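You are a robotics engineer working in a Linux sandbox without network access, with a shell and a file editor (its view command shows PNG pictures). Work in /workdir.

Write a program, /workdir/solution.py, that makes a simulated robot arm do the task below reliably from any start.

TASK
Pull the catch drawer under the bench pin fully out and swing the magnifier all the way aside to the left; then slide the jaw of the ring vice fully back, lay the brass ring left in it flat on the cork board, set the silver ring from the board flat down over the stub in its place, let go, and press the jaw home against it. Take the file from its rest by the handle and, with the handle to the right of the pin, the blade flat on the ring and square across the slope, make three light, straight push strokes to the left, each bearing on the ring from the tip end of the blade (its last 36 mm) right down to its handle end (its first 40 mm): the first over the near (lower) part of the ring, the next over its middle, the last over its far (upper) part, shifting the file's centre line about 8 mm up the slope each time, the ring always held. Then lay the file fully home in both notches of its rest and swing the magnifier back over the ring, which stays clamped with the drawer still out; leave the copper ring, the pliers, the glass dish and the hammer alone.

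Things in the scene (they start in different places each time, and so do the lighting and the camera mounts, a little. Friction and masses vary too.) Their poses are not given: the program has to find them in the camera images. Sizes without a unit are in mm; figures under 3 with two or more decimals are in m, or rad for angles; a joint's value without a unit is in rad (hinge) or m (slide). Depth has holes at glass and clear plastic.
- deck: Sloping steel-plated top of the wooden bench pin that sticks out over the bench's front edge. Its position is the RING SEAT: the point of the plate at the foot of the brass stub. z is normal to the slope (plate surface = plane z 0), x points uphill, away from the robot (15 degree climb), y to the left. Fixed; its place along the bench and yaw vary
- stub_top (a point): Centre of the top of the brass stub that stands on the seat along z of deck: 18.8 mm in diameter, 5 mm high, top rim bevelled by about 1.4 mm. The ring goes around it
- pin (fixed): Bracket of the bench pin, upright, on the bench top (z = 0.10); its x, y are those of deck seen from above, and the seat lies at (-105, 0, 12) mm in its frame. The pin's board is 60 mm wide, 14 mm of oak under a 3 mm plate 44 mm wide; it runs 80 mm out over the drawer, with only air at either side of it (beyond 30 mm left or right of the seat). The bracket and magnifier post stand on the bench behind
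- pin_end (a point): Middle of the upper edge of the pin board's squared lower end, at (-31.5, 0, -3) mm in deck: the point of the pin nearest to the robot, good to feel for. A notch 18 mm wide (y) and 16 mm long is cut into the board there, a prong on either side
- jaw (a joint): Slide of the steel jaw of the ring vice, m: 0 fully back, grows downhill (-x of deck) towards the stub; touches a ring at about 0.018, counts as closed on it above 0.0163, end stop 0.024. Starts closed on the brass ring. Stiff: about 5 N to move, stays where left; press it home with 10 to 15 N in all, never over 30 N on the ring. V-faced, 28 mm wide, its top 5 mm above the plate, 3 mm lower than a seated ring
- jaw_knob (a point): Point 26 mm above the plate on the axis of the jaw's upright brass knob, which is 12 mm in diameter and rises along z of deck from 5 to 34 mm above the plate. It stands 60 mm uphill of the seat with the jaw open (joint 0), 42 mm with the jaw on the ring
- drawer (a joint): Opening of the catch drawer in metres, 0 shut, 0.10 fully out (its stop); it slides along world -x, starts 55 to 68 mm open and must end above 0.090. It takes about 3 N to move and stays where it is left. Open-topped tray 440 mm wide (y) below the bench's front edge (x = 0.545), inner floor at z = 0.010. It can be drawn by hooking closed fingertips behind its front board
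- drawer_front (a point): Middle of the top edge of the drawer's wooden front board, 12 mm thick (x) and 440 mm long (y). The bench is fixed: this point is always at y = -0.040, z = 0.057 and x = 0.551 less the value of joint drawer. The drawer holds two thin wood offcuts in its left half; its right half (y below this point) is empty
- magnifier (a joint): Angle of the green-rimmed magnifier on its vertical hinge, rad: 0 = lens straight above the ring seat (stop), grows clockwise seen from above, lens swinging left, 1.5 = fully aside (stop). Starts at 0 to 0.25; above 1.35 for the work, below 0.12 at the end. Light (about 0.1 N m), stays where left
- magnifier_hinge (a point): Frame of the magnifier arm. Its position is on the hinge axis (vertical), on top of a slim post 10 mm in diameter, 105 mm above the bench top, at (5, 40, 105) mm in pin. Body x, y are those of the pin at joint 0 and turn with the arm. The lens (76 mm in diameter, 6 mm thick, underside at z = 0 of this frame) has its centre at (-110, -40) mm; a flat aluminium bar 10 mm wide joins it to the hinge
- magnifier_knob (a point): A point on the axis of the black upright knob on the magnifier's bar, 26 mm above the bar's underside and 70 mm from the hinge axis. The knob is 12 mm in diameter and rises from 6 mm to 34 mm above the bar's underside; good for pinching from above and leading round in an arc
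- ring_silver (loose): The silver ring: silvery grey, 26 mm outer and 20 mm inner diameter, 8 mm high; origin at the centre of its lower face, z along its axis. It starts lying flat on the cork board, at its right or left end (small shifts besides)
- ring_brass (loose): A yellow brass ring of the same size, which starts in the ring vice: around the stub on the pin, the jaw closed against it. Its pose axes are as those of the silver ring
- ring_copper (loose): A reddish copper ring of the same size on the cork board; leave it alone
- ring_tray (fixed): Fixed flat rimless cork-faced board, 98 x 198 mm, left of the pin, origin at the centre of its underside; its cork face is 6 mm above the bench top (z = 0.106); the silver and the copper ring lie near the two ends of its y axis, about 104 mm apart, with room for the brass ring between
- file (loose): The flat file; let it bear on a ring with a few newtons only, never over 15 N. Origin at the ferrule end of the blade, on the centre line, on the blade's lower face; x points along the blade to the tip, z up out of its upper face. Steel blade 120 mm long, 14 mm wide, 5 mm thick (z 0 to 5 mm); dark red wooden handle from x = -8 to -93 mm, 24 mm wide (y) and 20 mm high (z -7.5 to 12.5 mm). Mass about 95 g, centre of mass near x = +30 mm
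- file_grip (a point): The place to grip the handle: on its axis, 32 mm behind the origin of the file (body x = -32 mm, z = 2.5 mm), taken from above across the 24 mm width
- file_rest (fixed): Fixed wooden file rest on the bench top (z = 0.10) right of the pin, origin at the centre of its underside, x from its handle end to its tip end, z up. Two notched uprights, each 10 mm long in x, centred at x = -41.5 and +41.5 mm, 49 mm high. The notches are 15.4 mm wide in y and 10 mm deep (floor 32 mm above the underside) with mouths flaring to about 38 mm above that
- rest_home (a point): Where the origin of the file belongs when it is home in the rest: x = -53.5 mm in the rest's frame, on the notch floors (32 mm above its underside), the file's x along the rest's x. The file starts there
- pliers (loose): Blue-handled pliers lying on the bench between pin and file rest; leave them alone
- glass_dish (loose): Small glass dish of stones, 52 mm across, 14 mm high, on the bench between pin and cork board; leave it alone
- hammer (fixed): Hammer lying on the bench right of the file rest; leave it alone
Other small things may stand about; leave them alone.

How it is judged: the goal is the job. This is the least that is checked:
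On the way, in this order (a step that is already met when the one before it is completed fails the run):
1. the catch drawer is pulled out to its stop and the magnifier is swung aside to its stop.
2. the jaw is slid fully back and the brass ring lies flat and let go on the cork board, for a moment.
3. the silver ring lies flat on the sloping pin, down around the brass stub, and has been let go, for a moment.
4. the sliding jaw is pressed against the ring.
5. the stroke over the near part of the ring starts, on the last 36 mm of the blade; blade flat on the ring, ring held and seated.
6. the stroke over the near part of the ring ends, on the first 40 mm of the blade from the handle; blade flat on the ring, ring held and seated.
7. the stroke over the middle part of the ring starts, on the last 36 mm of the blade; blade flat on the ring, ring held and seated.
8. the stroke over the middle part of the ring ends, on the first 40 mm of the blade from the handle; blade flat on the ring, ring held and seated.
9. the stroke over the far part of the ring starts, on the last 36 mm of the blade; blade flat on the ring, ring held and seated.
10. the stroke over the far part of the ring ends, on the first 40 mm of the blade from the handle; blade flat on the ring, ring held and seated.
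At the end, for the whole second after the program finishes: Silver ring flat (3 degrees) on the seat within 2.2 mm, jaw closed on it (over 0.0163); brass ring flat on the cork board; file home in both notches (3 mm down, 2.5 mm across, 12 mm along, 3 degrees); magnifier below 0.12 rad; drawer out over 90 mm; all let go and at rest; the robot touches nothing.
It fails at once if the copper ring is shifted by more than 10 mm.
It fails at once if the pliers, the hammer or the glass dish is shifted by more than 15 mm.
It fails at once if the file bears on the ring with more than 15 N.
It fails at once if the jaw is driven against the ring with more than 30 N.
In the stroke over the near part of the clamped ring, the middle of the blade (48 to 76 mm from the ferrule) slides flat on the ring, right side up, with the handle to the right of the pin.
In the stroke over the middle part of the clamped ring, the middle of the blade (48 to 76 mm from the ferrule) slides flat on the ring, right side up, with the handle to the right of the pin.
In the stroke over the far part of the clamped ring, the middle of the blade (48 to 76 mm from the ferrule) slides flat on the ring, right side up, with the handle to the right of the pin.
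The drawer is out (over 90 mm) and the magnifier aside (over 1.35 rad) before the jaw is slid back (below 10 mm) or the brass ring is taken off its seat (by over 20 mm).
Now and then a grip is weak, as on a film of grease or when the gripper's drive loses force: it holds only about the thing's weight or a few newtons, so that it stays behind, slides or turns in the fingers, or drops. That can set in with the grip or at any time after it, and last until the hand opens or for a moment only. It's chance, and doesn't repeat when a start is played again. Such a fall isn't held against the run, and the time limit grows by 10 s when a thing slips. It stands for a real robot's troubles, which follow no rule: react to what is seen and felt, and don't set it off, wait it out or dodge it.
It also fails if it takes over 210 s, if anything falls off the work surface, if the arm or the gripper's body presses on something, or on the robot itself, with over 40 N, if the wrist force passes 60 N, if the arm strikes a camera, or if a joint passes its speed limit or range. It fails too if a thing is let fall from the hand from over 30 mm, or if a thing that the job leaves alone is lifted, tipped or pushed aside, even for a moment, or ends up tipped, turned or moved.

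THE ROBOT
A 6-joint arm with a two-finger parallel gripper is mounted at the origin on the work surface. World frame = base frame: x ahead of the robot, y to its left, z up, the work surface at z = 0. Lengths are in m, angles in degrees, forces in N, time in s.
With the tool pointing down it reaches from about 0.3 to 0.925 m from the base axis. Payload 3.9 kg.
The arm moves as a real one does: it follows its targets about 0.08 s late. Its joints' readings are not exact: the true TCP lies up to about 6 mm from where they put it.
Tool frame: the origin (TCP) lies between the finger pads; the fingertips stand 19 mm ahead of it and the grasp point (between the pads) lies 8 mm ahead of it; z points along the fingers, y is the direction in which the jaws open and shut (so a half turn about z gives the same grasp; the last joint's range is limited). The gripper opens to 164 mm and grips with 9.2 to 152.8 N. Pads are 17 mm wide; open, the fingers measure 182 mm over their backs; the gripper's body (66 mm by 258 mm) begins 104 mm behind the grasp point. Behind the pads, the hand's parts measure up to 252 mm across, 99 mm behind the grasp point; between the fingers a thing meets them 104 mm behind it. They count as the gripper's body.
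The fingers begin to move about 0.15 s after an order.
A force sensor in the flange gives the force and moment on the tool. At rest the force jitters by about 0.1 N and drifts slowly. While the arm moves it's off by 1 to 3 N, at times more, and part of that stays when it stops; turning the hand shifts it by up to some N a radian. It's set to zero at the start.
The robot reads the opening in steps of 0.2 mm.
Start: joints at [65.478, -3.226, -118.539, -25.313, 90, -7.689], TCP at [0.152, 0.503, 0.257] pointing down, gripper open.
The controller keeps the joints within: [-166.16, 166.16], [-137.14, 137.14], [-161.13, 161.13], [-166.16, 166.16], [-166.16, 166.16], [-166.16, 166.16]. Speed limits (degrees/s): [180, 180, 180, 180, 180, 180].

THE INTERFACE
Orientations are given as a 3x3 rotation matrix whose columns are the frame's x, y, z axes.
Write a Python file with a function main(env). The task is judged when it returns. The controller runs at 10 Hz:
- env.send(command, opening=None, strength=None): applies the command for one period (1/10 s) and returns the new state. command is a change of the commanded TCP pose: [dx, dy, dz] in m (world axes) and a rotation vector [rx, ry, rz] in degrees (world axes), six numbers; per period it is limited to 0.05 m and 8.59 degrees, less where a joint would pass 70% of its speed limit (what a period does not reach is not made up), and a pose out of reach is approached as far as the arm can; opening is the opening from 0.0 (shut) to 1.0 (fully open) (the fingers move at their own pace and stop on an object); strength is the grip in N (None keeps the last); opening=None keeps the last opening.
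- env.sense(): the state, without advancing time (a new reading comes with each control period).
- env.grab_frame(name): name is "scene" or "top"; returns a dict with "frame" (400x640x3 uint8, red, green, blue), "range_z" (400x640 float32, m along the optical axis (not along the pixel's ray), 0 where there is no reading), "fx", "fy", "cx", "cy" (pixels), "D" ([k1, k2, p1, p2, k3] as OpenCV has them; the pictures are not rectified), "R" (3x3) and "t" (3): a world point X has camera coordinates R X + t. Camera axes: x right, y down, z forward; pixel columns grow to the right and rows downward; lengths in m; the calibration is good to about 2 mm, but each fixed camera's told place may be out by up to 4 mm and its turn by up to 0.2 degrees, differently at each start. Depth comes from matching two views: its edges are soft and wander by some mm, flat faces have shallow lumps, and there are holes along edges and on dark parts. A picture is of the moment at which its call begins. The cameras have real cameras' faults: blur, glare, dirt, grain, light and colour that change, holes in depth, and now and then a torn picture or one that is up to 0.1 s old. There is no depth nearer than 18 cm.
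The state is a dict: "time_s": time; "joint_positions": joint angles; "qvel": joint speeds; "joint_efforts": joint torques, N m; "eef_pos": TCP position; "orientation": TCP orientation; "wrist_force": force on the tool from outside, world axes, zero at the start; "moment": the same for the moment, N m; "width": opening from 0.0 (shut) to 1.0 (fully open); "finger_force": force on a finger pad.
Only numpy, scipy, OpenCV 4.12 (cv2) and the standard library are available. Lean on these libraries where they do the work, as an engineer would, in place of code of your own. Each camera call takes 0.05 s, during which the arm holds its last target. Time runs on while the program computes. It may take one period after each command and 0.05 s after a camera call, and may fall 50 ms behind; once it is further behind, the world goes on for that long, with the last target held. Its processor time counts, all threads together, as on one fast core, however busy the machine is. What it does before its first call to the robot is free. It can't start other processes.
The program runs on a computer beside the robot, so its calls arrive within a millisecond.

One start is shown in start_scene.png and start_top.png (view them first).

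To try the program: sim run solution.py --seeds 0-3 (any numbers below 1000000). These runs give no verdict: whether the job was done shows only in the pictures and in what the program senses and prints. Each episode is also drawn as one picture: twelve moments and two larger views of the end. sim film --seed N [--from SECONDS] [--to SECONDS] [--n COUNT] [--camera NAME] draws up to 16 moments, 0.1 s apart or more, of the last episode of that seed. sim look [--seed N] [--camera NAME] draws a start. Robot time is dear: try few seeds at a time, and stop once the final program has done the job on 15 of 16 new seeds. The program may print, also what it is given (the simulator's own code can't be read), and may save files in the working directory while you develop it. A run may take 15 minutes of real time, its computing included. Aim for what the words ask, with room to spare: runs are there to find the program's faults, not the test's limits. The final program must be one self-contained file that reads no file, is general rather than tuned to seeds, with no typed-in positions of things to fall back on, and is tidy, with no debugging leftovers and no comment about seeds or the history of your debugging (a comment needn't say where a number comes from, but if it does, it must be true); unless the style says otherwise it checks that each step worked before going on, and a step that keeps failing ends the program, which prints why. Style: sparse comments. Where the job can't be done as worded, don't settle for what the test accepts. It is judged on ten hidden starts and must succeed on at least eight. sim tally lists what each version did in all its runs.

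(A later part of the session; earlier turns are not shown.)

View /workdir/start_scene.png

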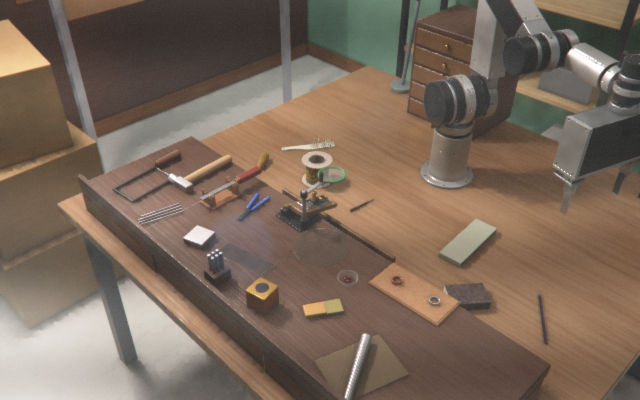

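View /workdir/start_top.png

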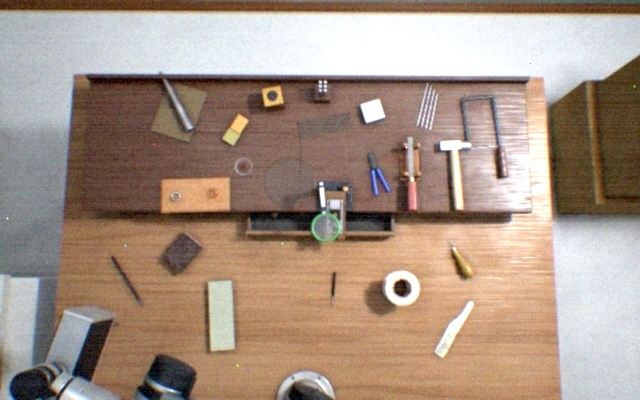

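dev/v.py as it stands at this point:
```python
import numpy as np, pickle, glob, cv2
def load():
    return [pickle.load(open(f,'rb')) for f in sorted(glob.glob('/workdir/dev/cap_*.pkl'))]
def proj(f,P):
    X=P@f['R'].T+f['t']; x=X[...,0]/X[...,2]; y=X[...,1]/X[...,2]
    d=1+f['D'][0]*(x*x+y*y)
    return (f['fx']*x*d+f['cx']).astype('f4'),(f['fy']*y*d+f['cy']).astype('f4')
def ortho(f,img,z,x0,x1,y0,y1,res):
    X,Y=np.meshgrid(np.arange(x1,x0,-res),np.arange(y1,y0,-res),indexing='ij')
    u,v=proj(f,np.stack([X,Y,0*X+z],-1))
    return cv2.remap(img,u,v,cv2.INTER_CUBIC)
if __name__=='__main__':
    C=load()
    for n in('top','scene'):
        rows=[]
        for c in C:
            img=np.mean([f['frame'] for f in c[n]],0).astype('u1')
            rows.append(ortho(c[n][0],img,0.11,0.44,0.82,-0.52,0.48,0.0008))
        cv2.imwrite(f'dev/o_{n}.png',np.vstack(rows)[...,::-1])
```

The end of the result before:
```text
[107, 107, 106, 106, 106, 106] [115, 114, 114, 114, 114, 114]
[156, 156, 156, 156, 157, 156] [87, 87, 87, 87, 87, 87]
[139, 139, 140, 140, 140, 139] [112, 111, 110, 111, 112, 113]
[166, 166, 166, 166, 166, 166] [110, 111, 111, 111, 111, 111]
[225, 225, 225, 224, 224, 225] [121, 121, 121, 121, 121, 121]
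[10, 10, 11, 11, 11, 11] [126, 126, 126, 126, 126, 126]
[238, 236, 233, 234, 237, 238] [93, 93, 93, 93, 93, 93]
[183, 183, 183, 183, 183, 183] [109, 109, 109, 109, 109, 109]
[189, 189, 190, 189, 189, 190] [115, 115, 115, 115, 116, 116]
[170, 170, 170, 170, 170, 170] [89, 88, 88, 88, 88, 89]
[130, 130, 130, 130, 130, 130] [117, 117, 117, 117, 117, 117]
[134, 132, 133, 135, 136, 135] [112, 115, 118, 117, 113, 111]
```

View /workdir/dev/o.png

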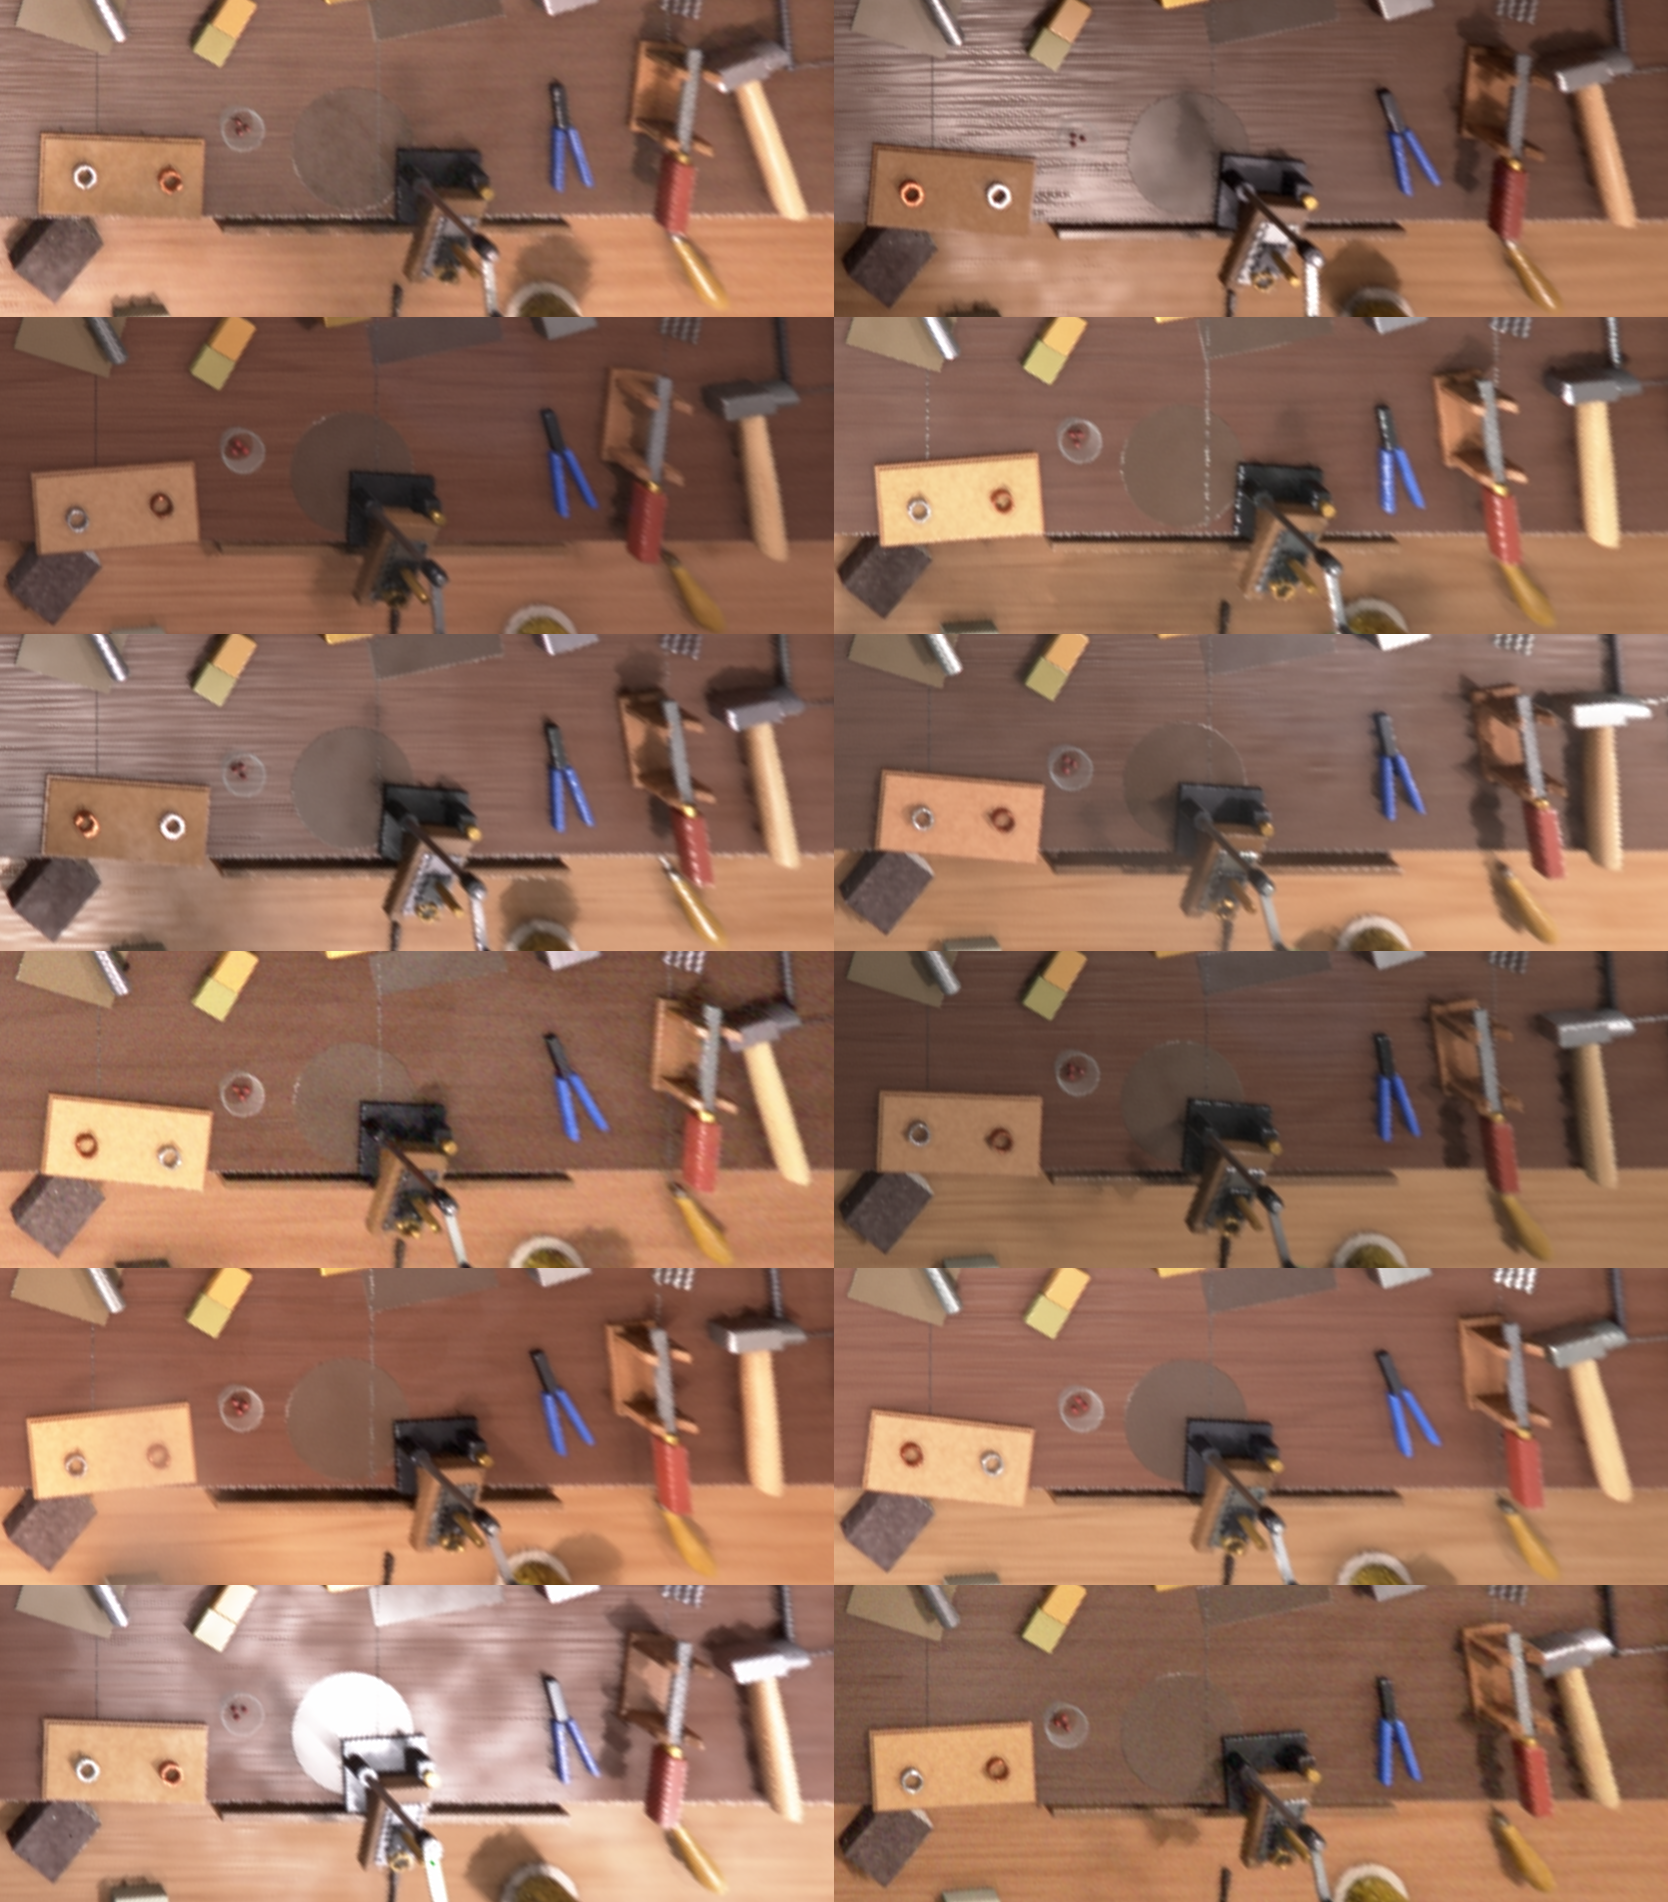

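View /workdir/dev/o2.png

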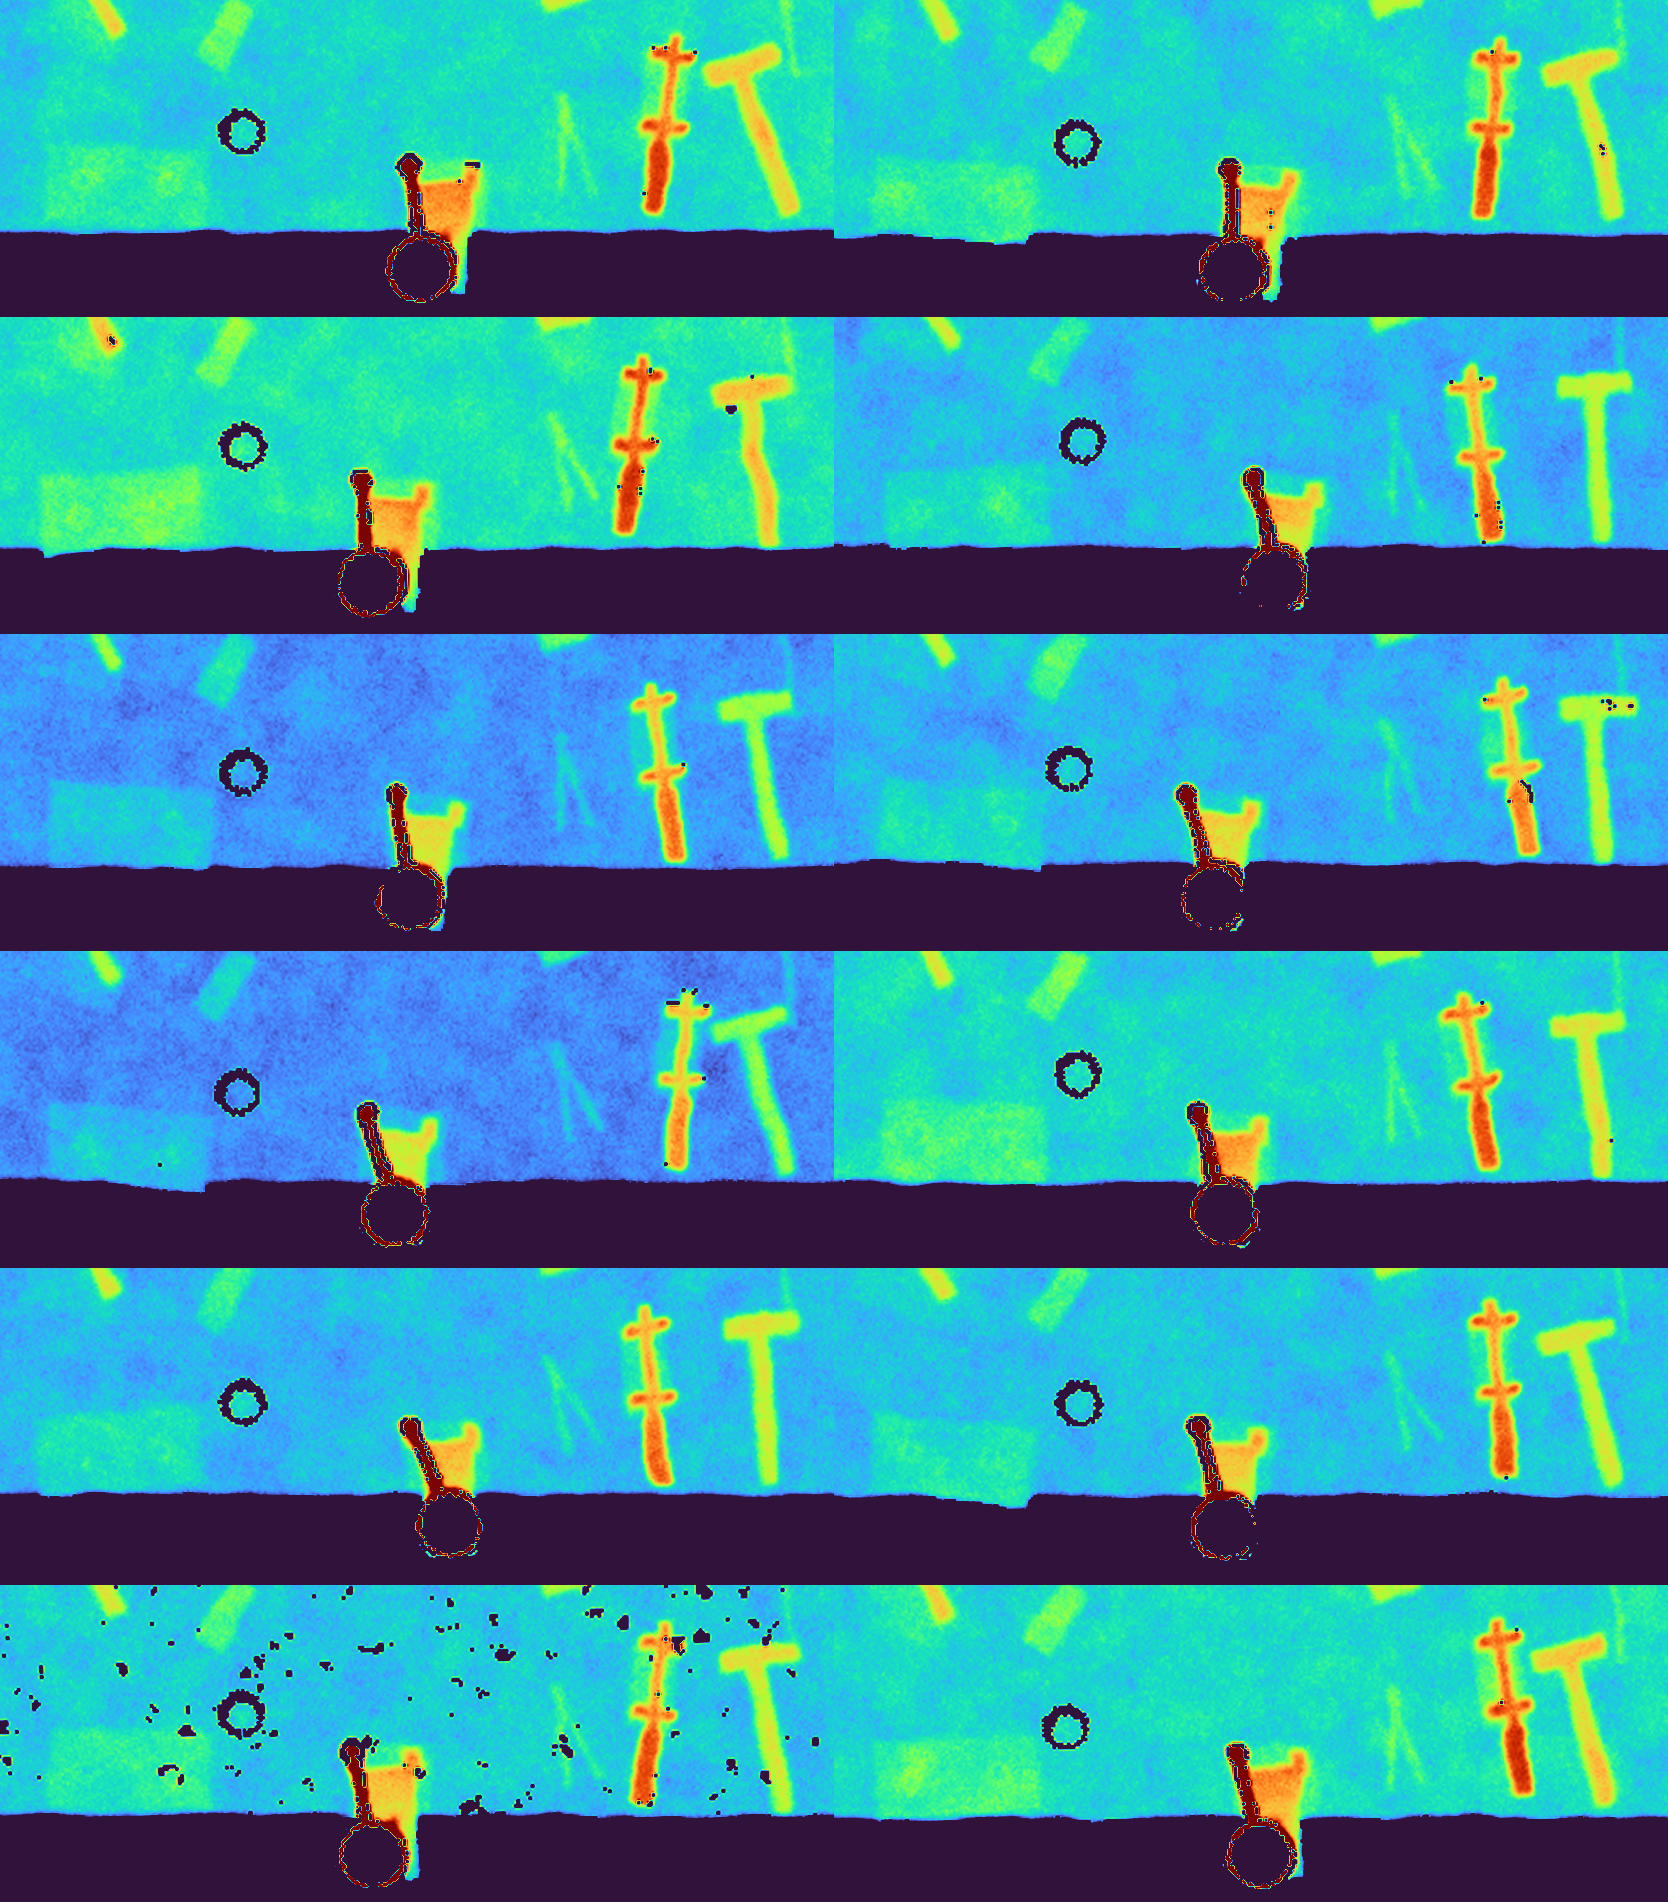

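```bash
cd /workdir/dev; cat > vis.py <<'E'
import cv2
import numpy as np
from scipy.spatial.transform import Rotation

cv2.setNumThreads(1)

MM = 1e-3
X, Y, Z = np.eye(3)
BENCH_Z, BENCH_EDGE, CORK_Z = 0.100, 0.545, 0.106
DRAWER_Y = -0.040
LENS_Z, LENS_ARM = 0.208, 0.117
FILE_Z = 0.132


class Failure(Exception):
    pass


def rot(axis, degrees):
    return Rotation.from_rotvec(np.asarray(axis) * degrees, degrees=True).as_matrix()


def heading(degrees):
    return np.array([np.cos(np.radians(degrees)), np.sin(np.radians(degrees)), 0.0])


# ---------------------------------------------------------------- vision

def circle(radius, z=0, n=24):
    a = np.arange(n) * 2 * np.pi / n
    return np.c_[radius * np.cos(a), radius * np.sin(a), np.full(n, z)] * MM


def line(a, b, n):
    return np.linspace(a, b, n) * MM


def search(score, pose, span, step, levels=3):
    """Coarse-to-fine grid search over (x, y, yaw); returns the best pose and its score."""
    pose, span, step = (np.array(a, float) for a in (pose, span, step))
    for _ in range(levels):
        counts = np.round(span / step).astype(int)
        axes = [p + s * np.arange(-n, n + 1) for p, s, n in zip(pose, step, counts)]
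        poses = np.stack(np.meshgrid(*axes), -1).reshape(-1, 3)
        scores = np.concatenate([score(poses[i:i + 8000]) for i in range(0, len(poses), 8000)])
        pose = poses[scores.argmax()]
        span, step = np.minimum(span, step), step / 2.5
    return pose, float(scores.max())


class View:
    """Several pictures from one camera, merged; `shift` takes the arm's x, y to the camera's."""

    def __init__(self, env, name, count=5):
        frames = [env.grab_frame(name) for _ in range(count)]
        self.cam = cam = frames[0]
        self.eye = -cam["R"].T @ cam["t"]
        self.shift = np.zeros(3)
        stack = np.array([f["frame"] for f in frames])
        trimmed = stack.sum(0, dtype=np.float32) - stack.max(0) - stack.min(0)
        self.rgb = cv2.medianBlur(trimmed / (count - 2), 1)
        self.log = np.log(self.rgb + 8)
        depths = np.array([f["range_z"] for f in frames])
        hits = (depths > 0).sum(0)
        self.hole = hits <= count // 2
        v, u = np.indices(self.hole.shape, dtype=np.float32)
        up = cam["R"][:, 2]
        rise = up[0] * (u - cam["cx"]) / cam["fx"] + up[1] * (v - cam["cy"]) / cam["fy"] + up[2]
        height = (self.eye[2] + rise * depths.sum(0) / np.maximum(hits, 1)).astype(np.float32)
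        height[self.hole] = 0
        self.height = np.where(self.hole, cv2.dilate(height, np.ones((3, 3))), height)

    def sample(self, image, poses, points, z):
        """Image values at body points, for each pose (x, y, yaw) of a body at height z."""
        poses, cam = np.atleast_2d(poses), self.cam
        a = np.radians(poses[:, 2:])
        c, s = np.cos(a), np.sin(a)
        basis = np.dstack([poses[:, :1] + self.shift[0], poses[:, 1:2] + self.shift[1], c, s, np.ones_like(c)])[:, 0]
        px, py, pz = points.T
        one = np.ones_like(px)
        u, v, w = (basis.astype(np.float32) @ np.float32(
            [r[0] * one, r[1] * one, r[0] * px + r[1] * py, r[1] * px - r[0] * py, r[2] * (pz + z) + t])
            for r, t in zip(cam["R"], cam["t"]))
        u, v = u / w, v / w
        k = 1 + np.float32(cam["D"][0]) * (u * u + v * v)
        return cv2.remap(image, np.float32(cam["fx"] * u * k + cam["cx"]), np.float32(cam["fy"] * v * k + cam["cy"]),
                         cv2.INTER_LINEAR, borderMode=cv2.BORDER_REPLICATE)

    def contrast(self, image, inside, outside, z):
        return lambda poses: (self.sample(image, poses, inside, z).mean(1)
                              - self.sample(image, poses, outside, z).mean(1))

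    def outline(self, pose, z, edges):
        """Edge score for a body's silhouette; edges are (from xy, to xy, bottom, top), anticlockwise."""
        eye = rot(Z, -pose[2]) @ (self.eye - [pose[0], pose[1], z])
        inner, outer, weights = [], [], []
        for a, b, bottom, top in edges:
            length = np.hypot(b[0] - a[0], b[1] - a[1])
            normal = np.array([b[1] - a[1], a[0] - b[0], 0]) / length
            level = bottom if normal @ eye > 0 else top
            points = line((*a, level), (*b, level), 8)
            inner.append(points - 2 * MM * normal)
            outer.append(points + 2 * MM * normal)
            weights.append(np.sqrt(length))
        inner, outer, weights = np.vstack(inner), np.vstack(outer), np.array(weights) / sum(weights)

        def score(poses):
            step = self.sample(self.log, poses, inner, z) - self.sample(self.log, poses, outer, z)
            step = step.reshape(len(step), -1, 8, 3).mean(2)
            colour = step - step.mean(2, keepdims=True)
            return ((step ** 2).sum(2) + 8 * (colour ** 2).sum(2)) ** 0.25 @ weights
        return score


def find_magnifier(top):
    """Hinge x, y and the bearing from the lens to the hinge, from depth."""
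    tall = ((top.height > 0.17) & (top.height < 0.26) | top.hole).astype(np.float32)
    lens = np.array([-LENS_ARM, 0, 0])
    inside = np.vstack([circle(34, n=12) + lens, line((-70, 0, 0), (4, 0, 0), 10)])
    outside = np.vstack([circle(50, n=12)[1:] + lens, circle(19, n=4)[:1],
                         line((-60, 13, 0), (-15, 13, 0), 5), line((-60, -13, 0), (-15, -13, 0), 5)])
    tall = cv2.GaussianBlur(tall, None, 1.2)
    pose, score = search(top.contrast(tall, inside, outside, LENS_Z), (BENCH_EDGE + 0.06, DRAWER_Y, -25),
                         (0.05, 0.18, 65), (0.006, 0.006, 5))
    return pose, score


def find_lens(view, guess):
    r, g, b = cv2.split(view.log)
    green = g - (r + b) / 2
    score = view.contrast(green, circle(39, n=40), np.vstack([circle(32), circle(46)]), LENS_Z)
    pose, best = search(score, (guess[0], guess[1], 0), (0.03, 0.03, 0), (0.002, 0.002, 1))
    return pose, best


def find_board(top, scene, pin_y):
    inside = np.vstack([line((x, -85, 0), (x, 85, 0), 8) for x in (-25, 5, 35)])
    outside = np.vstack([line((63, -85, 0), (63, 85, 0), 8), line((-20, 113, 0), (35, 113, 0), 5),
                         line((-20, -113, 0), (35, -113, 0), 5)])
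    yellow = scene.log[..., 1] - scene.log[..., 2]
    colour = scene.contrast(cv2.blur(yellow, (5, 5)), inside, outside, CORK_Z)
    step = top.contrast(cv2.blur(np.clip(top.height, 0.09, 0.112), (5, 5)), inside, outside, CORK_Z)
    pose, score = search(lambda p: colour(p) + 50 * step(p), (BENCH_EDGE + 0.09, pin_y + 0.35, 0),
                         (0.06, 0.18, 8), (0.006, 0.006, 4), 1)
    edges = [((49, -90), (49, 90), -3, 0), ((40, 99), (-30, 99), -3, 0), ((-30, -99), (40, -99), -3, 0)]
    return search(scene.outline(pose, CORK_Z, edges), pose, (0.012, 0.012, 7), (0.002, 0.002, 1.4))[0], score


def find_ring(view, guess, span, z):
    """Centre, contrast and colour (relative to the ground) of a ring lying flat near the guess."""
    guess = (guess[0], guess[1], 0)
    ground = np.median(view.sample(view.log, guess, np.vstack([circle(r) for r in (12, 20, 28)]), z)[0], 0)
    change = view.log - ground
    colour = change - change.mean(2, keepdims=True)
    odd = ((change ** 2).sum(2) + 8 * (colour ** 2).sum(2)) ** 0.25
    wall = np.vstack([circle(11.5, h, 16) for h in (1, 4, 7)])
    score = view.contrast(odd, wall, np.vstack([circle(20, 4), circle(1, 4, 6)]), z)
    pose, best = search(score, guess, (span, span, 0), (0.002, 0.002, 1))
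    return pose, best, view.sample(colour, pose, wall, z)[0].mean(0)


FILE_EDGES = [((-88, -12), (-14, -12), -6, 11), ((-14, 12), (-88, 12), -6, 11), ((-93, 8), (-93, -8), -6, 11),
              ((22, -7), (85, -7), 0, 5), ((85, 7), (22, 7), 0, 5), ((120, -5), (120, 5), 0, 5),
              ((103, -7), (118, -7), 0, 5), ((118, 7), (103, 7), 0, 5), ((-8, -11), (-8, 11), -6, 11)]


def find_file(top, pin_y):
    inside = np.vstack([line((-88, 0, 12), (115, 0, 5), 14)] + [line((x, -17, 12), (x, 17, 12), 4) for x in (12, 95)])
    outside = np.vstack([line((-88, y, 5), (-15, y, 5), 4) for y in (-21, 21)]
                        + [line((35, y, 5), (72, y, 5), 3) for y in (-17, 17)]
                        + [line((-102, 0, 8), (130, 0, 5), 2)] * 2)
    height = cv2.GaussianBlur(np.clip(top.height, BENCH_Z, 0.15), None, 0.8)
    return search(top.contrast(height, inside, outside, FILE_Z), (BENCH_EDGE + 0.11, pin_y - 0.33, 0),
                  (0.06, 0.17, 18), (0.006, 0.005, 3))


def refine_file(view, pose, z):
    return search(view.outline(pose, z, FILE_EDGES), pose, (0.008, 0.006, 3), (0.002, 0.0015, 1))
E
cat > t1.py <<'E'
from vis import *
import v,time
np.set_printoptions(precision=1,suppress=True,linewidth=200,floatmode='fixed')
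K=np.array([1e3,1e3,1])
ims=[]
for c in v.load():
    class E:
        i=0
        def grab_frame(s,n):s.i+=1;return c[n][s.i-1]
    t=time.process_time()
    T,S=View(E(),'top'),View(E(),'scene');t1=time.process_time()-t
    m,ms=find_magnifier(T);L=m*[1,1,0]-LENS_ARM*heading(m[2])
    lt,st=find_lens(T,L);ls,ss=find_lens(S,L);S.shift=ls-lt
    b,bs=find_board(T,S,m[1]-.04)
    print('mag',m*K,'%.2f'%ms,'lens',(lt-L)[:2]*1e3,S.shift[:2]*1e3,'%.2f %.2f'%(st,ss),'board',b*K,'%.2f'%bs)
    for sg in(1,-1):
        g=b+sg*.052*heading(b[2]+90)
        p,s,col=find_ring(S,g,.022,CORK_Z);p2,s2,col2=find_ring(T,p,.008,CORK_Z)
        print('    ring',(p-g)[:2]*1e3,'%.2f'%s,'r-b %.2f'%(col[0]-col[2]),'r-g %.2f'%(col[0]-col[1]),'| top',(p2-p)[:2]*1e3,'%.2f'%s2,'%.2f'%(col2[0]-col2[1]))
    f,fs=find_file(T,m[1]-.04);ft,a=refine_file(T,f,FILE_Z);f2,a2=refine_file(S,f,FILE_Z)
    print('    file',f*K,'%.3f'%fs,(ft-f)*K,'%.2f'%a,'scene-top',(f2-ft)*K,'%.2f'%a2,'t %.2f %.2f'%(t1,time.process_time()-t))
    gx,gy=np.mgrid[135:-110:-.5,30:-30:-.5]
    pts=np.c_[gx.ravel(),gy.ravel(),0*gx.ravel()+3]*MM
    for V,p in((T,ft),(S,f2)):
        im=np.vstack([V.sample(V.rgb,p,q,FILE_Z)[0] for q in np.array_split(pts,3)]).reshape(*gx.shape,3).astype('u1').copy()
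        cv2.rectangle(im,(46,30),(74,270),(0,255,0));cv2.rectangle(im,(36,286),(84,456),(0,255,0));ims.append(im)
cv2.imwrite('o.png',np.vstack([np.hstack(ims[:16]),np.hstack(ims[16:])])[...,::-1])
E
python3 t1.py
```

View /workdir/dev/o.png

```text
mag [603.6 -22.0  11.2] 0.91 lens [0.8 4.5] [ 0.9 -4.5] 0.19 0.14 board [587.5 333.5  -4.8] 0.41
    ring [ 0.5 -1.5] 0.52 r-b -0.22 r-g -0.09 | top [ 0.0 -6.0] 0.53 -0.19
    ring [ 4.5 -3.5] 0.72 r-b 0.27 r-g 0.21 | top [-4.6 -9.9] 0.43 0.12
    file [ 650.4 -334.0    9.0] 0.034 [ 5.5 -0.6  1.0] 0.81 scene-top [-3.7  6.8 -0.4] 0.66 t 0.02 0.12
mag [613.4 -16.0   1.2] 0.92 lens [-0.3  1.5] [1.1 2.5] 0.20 0.11 board [595.6 340.0  -5.8] 0.41
    ring [-4.3 -1.1] 0.84 r-b 0.36 r-g 0.28 | top [ 3.2 -7.5] 0.46 0.11
    ring [-3.7  0.3] 0.51 r-b -0.25 r-g -0.07 | top [ 5.2 -2.3] 0.46 -0.15
    file [ 648.0 -328.8    0.5] 0.032 [3.5 0.0 0.0] 0.96 scene-top [-3.9  7.7  0.7] 0.66 t 0.02 0.11
mag [614.6 -17.4   0.0] 0.92 lens [-0.5  0.0] [-13.0  -7.2] 0.07 0.14 board [599.3 346.1   0.6] 0.45
    ring [-6.5  2.0] 0.68 r-b 0.30 r-g 0.25 | top [-0.3 -7.5] 0.47 0.20
    ring [6.3 2.0] 0.42 r-b -0.17 r-g -0.04 | top [-1.5 -3.4] 0.31 -0.00
    file [ 644.4 -306.6   -6.5] 0.032 [ 2.0  0.4 -1.4] 0.81 scene-top [3.2 3.8 0.2] 0.65 t 0.01 0.10
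mag [598.0  60.6  19.6] 0.88 lens [-0.9  3.4] [ 8.0 -6.2] 0.18 0.10 board [585.3 339.0  -1.1] 0.50
    ring [ 3.5 -1.5] 0.65 r-b 0.24 r-g 0.20 | top [-1.2 -3.5] 0.60 0.13
    ring [ 3.7 -3.5] 0.51 r-b -0.14 r-g -0.05 | top [-2.3 -2.8] 0.33 -0.05
    file [ 635.6 -310.2   -5.3] 0.031 [ 3.1 -1.4  0.8] 0.84 scene-top [-1.0  5.8 -0.3] 0.68 t 0.01 0.10
mag [606.0 -13.6   5.0] 0.93 lens [0.8 2.9] [ 4.9 -4.6] 0.23 0.09 board [597.8 336.1  -2.0] 0.49
    ring [ 5.5 -4.0] 0.59 r-b -0.38 r-g -0.16 | top [-0.3 -5.7] 0.28 -0.06
    ring [ 5.5 -1.2] 0.54 r-b 0.26 r-g 0.19 | top [-6.0 -8.8] 0.39 0.11
    file [ 651.4 -309.4   -8.3] 0.034 [ 2.9 -2.4  2.2] 0.86 scene-top [-1.5  7.5 -1.9] 0.68 t 0.01 0.11
mag [606.0  42.6   4.6] 0.91 lens [3.7 2.8] [-6.0 -2.8] 0.16 0.13 board [592.2 341.8   4.2] 0.35
    ring [-4.0 -2.3] 0.48 r-b -0.23 r-g -0.08 | top [-3.2 -6.0] 0.35 -0.09
    ring [4.8 0.5] 0.74 r-b 0.21 r-g 0.18 | top [-6.8 -6.3] 0.55 0.12
    file [ 646.6 -274.6   -6.5] 0.035 [ 7.2 -2.1  0.2] 0.90 scene-top [-1.2  5.9 -1.3] 0.67 t 0.01 0.11
mag [608.6   3.0   6.6] 0.89 lens [0.2 1.5] [ 0.3 -6.3] 0.14 0.06 board [593.9 335.0  -4.6] 0.55
    ring [-2.9 -1.7] 0.56 r-b 0.23 r-g 0.17 | top [-2.3 -8.8] 0.42 0.13
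    ring [ 0.0 -2.8] 0.67 r-b -0.42 r-g -0.20 | top [ 4.0 -6.6] 0.46 -0.09
    file [ 635.6 -312.8    8.8] 0.033 [ 0.9 -3.0  2.0] 0.75 scene-top [ 0.0  7.5 -1.2] 0.73 t 0.01 0.10
mag [606.0  39.0  17.0] 0.93 lens [ 1.7 -0.9] [-2.2 -4.3] 0.12 0.13 board [586.7 330.8  -5.8] 0.43
    ring [-2.0 -1.5] 0.88 r-b 0.47 r-g 0.35 | top [-1.5 -4.8] 0.47 0.18
    ring [-2.9  4.0] 0.44 r-b 0.02 r-g 0.09 | top [-6.0 -4.5] 0.30 0.04
    file [ 645.4 -329.8   -4.2] 0.030 [ 3.8 -1.7 -0.6] 0.77 scene-top [ 4.6 -0.8  0.2] 0.73 t 0.01 0.11
mag [610.0 -16.0  20.8] 0.92 lens [ 2.0 -1.7] [-3.7  6.2] 0.05 0.12 board [598.7 337.7   5.7] 0.41
    ring [-2.5 -5.2] 0.46 r-b 0.05 r-g 0.12 | top [-10.2 -10.2] 0.00 0.00
    ring [-5.2 -1.2] 0.43 r-b 0.10 r-g 0.12 | top [ 1.5 -0.3] 0.37 0.00
    file [ 646.4 -298.0    5.3] 0.032 [ 1.5 -1.9  0.8] 0.76 scene-top [ 0.1  1.3 -0.6] 0.73 t 0.01 0.10
mag [603.8  51.0   8.8] 0.88 lens [-2.8 -3.2] [ 4.3 -0.3] 0.24 0.07 board [597.3 327.8  -2.2] 0.48
    ring [-5.1 -2.8] 0.52 r-b -0.38 r-g -0.16 | top [ 3.2 -0.3] 0.67 -0.16
    ring [-1.2  4.0] 0.55 r-b 0.24 r-g 0.19 | top [-2.8 -5.5] 0.88 0.56
    file [ 646.6 -296.0   -7.3] 0.034 [ 2.3 -3.0  1.4] 1.20 scene-top [-3.2  1.5 -1.6] 0.75 t 0.01 0.11
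mag [602.6   1.0   0.0] 0.92 lens [0.0 1.7] [ 3.5 -8.0] 0.02 0.09 board [583.8 345.8  -5.5] 0.49
    ring [1.1 2.0] 0.52 r-b 0.26 r-g 0.20 | top [-2.3 -9.3] 0.33 0.06
    ring [ 3.5 -2.5] 0.68 r-b -0.46 r-g -0.23 | top [ 2.0 -4.3] 0.16 0.00
    file [ 646.6 -302.0   -5.5] 0.035 [ 2.3 -1.6  1.2] 0.44 scene-top [-1.4  5.5 -1.8] 0.75 t 0.01 0.11
mag [612.0 -24.6  10.8] 0.89 lens [-0.9  1.7] [3.8 2.0] 0.11 0.11 board [591.8 325.7   4.8] 0.48
    ring [-0.8 -0.3] 0.50 r-b -0.17 r-g -0.00 | top [ 0.8 -4.3] 0.24 0.01
    ring [1.2 3.2] 0.71 r-b 0.33 r-g 0.28 | top [ 0.3 -5.2] 0.57 0.13
    file [ 636.0 -292.6    7.3] 0.033 [ 3.5 -0.6  0.0] 0.79 scene-top [-2.3  3.8 -0.4] 0.72 t 0.01 0.10
mag [608.8  51.4  14.2] 0.91 lens [0.8 4.0] [ 0.9 -4.8] 0.16 0.07 board [593.8 331.1  -5.2] 0.42
    ring [ 1.5 -1.7] 0.43 r-b -0.21 r-g -0.09 | top [-2.0 -5.5] 0.37 -0.08
    ring [7.5 4.0] 0.68 r-b 0.22 r-g 0.20 | top [-3.7 -5.2] 0.58 0.27
    file [ 641.6 -333.6    8.5] 0.031 [ 2.6 -4.3  2.6] 0.68 scene-top [-2.3  5.5 -1.8] 0.72 t 0.01 0.11
mag [608.4  40.4  14.2] 0.93 lens [0.3 2.9] [ 3.7 -2.9] 0.13 0.10 board [591.8 330.1  -1.8] 0.45
    ring [6.3 1.7] 0.48 r-b -0.17 r-g -0.05 | top [-0.5 -5.2] 0.34 -0.06
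    ring [-0.5  6.8] 0.66 r-b 0.21 r-g 0.17 | top [-1.5 -7.2] 0.44 0.09
    file [ 643.0 -287.6    8.5] 0.034 [ 5.7 -0.7  0.1] 0.81 scene-top [-6.0  5.6 -0.5] 0.69 t 0.01 0.10
mag [613.4  39.4  14.2] 0.93 lens [ 0.5 -3.2] [-3.7 -0.1] 0.11 0.11 board [588.7 340.6  -6.8] 0.46
    ring [ 6.8 -4.5] 0.82 r-b 0.39 r-g 0.32 | top [-4.0 -1.2] 0.26 0.03
    ring [8.5 2.5] 0.43 r-b -0.13 r-g -0.01 | top [-0.3  0.8] 0.56 -0.18
    file [ 655.0 -312.6    5.3] 0.034 [ 2.0 -2.8  1.0] 0.74 scene-top [-3.4  0.0 -0.4] 0.71 t 0.01 0.10
mag [601.4  -5.0  12.2] 0.93 lens [1.2 3.1] [ 6.0 -3.9] 0.17 0.14 board [590.2 339.0   3.2] 0.48
    ring [-7.1  0.9] 0.55 r-b -0.29 r-g -0.10 | top [ 1.5 -4.0] 0.29 -0.07
    ring [0.8 2.3] 0.71 r-b 0.32 r-g 0.21 | top [-2.0 -6.8] 0.49 0.10
    file [ 653.6 -327.0    9.5] 0.034 [ 0.5 -1.9  0.1] 0.68 scene-top [-1.2  8.7 -1.5] 0.73 t 0.01 0.10
```

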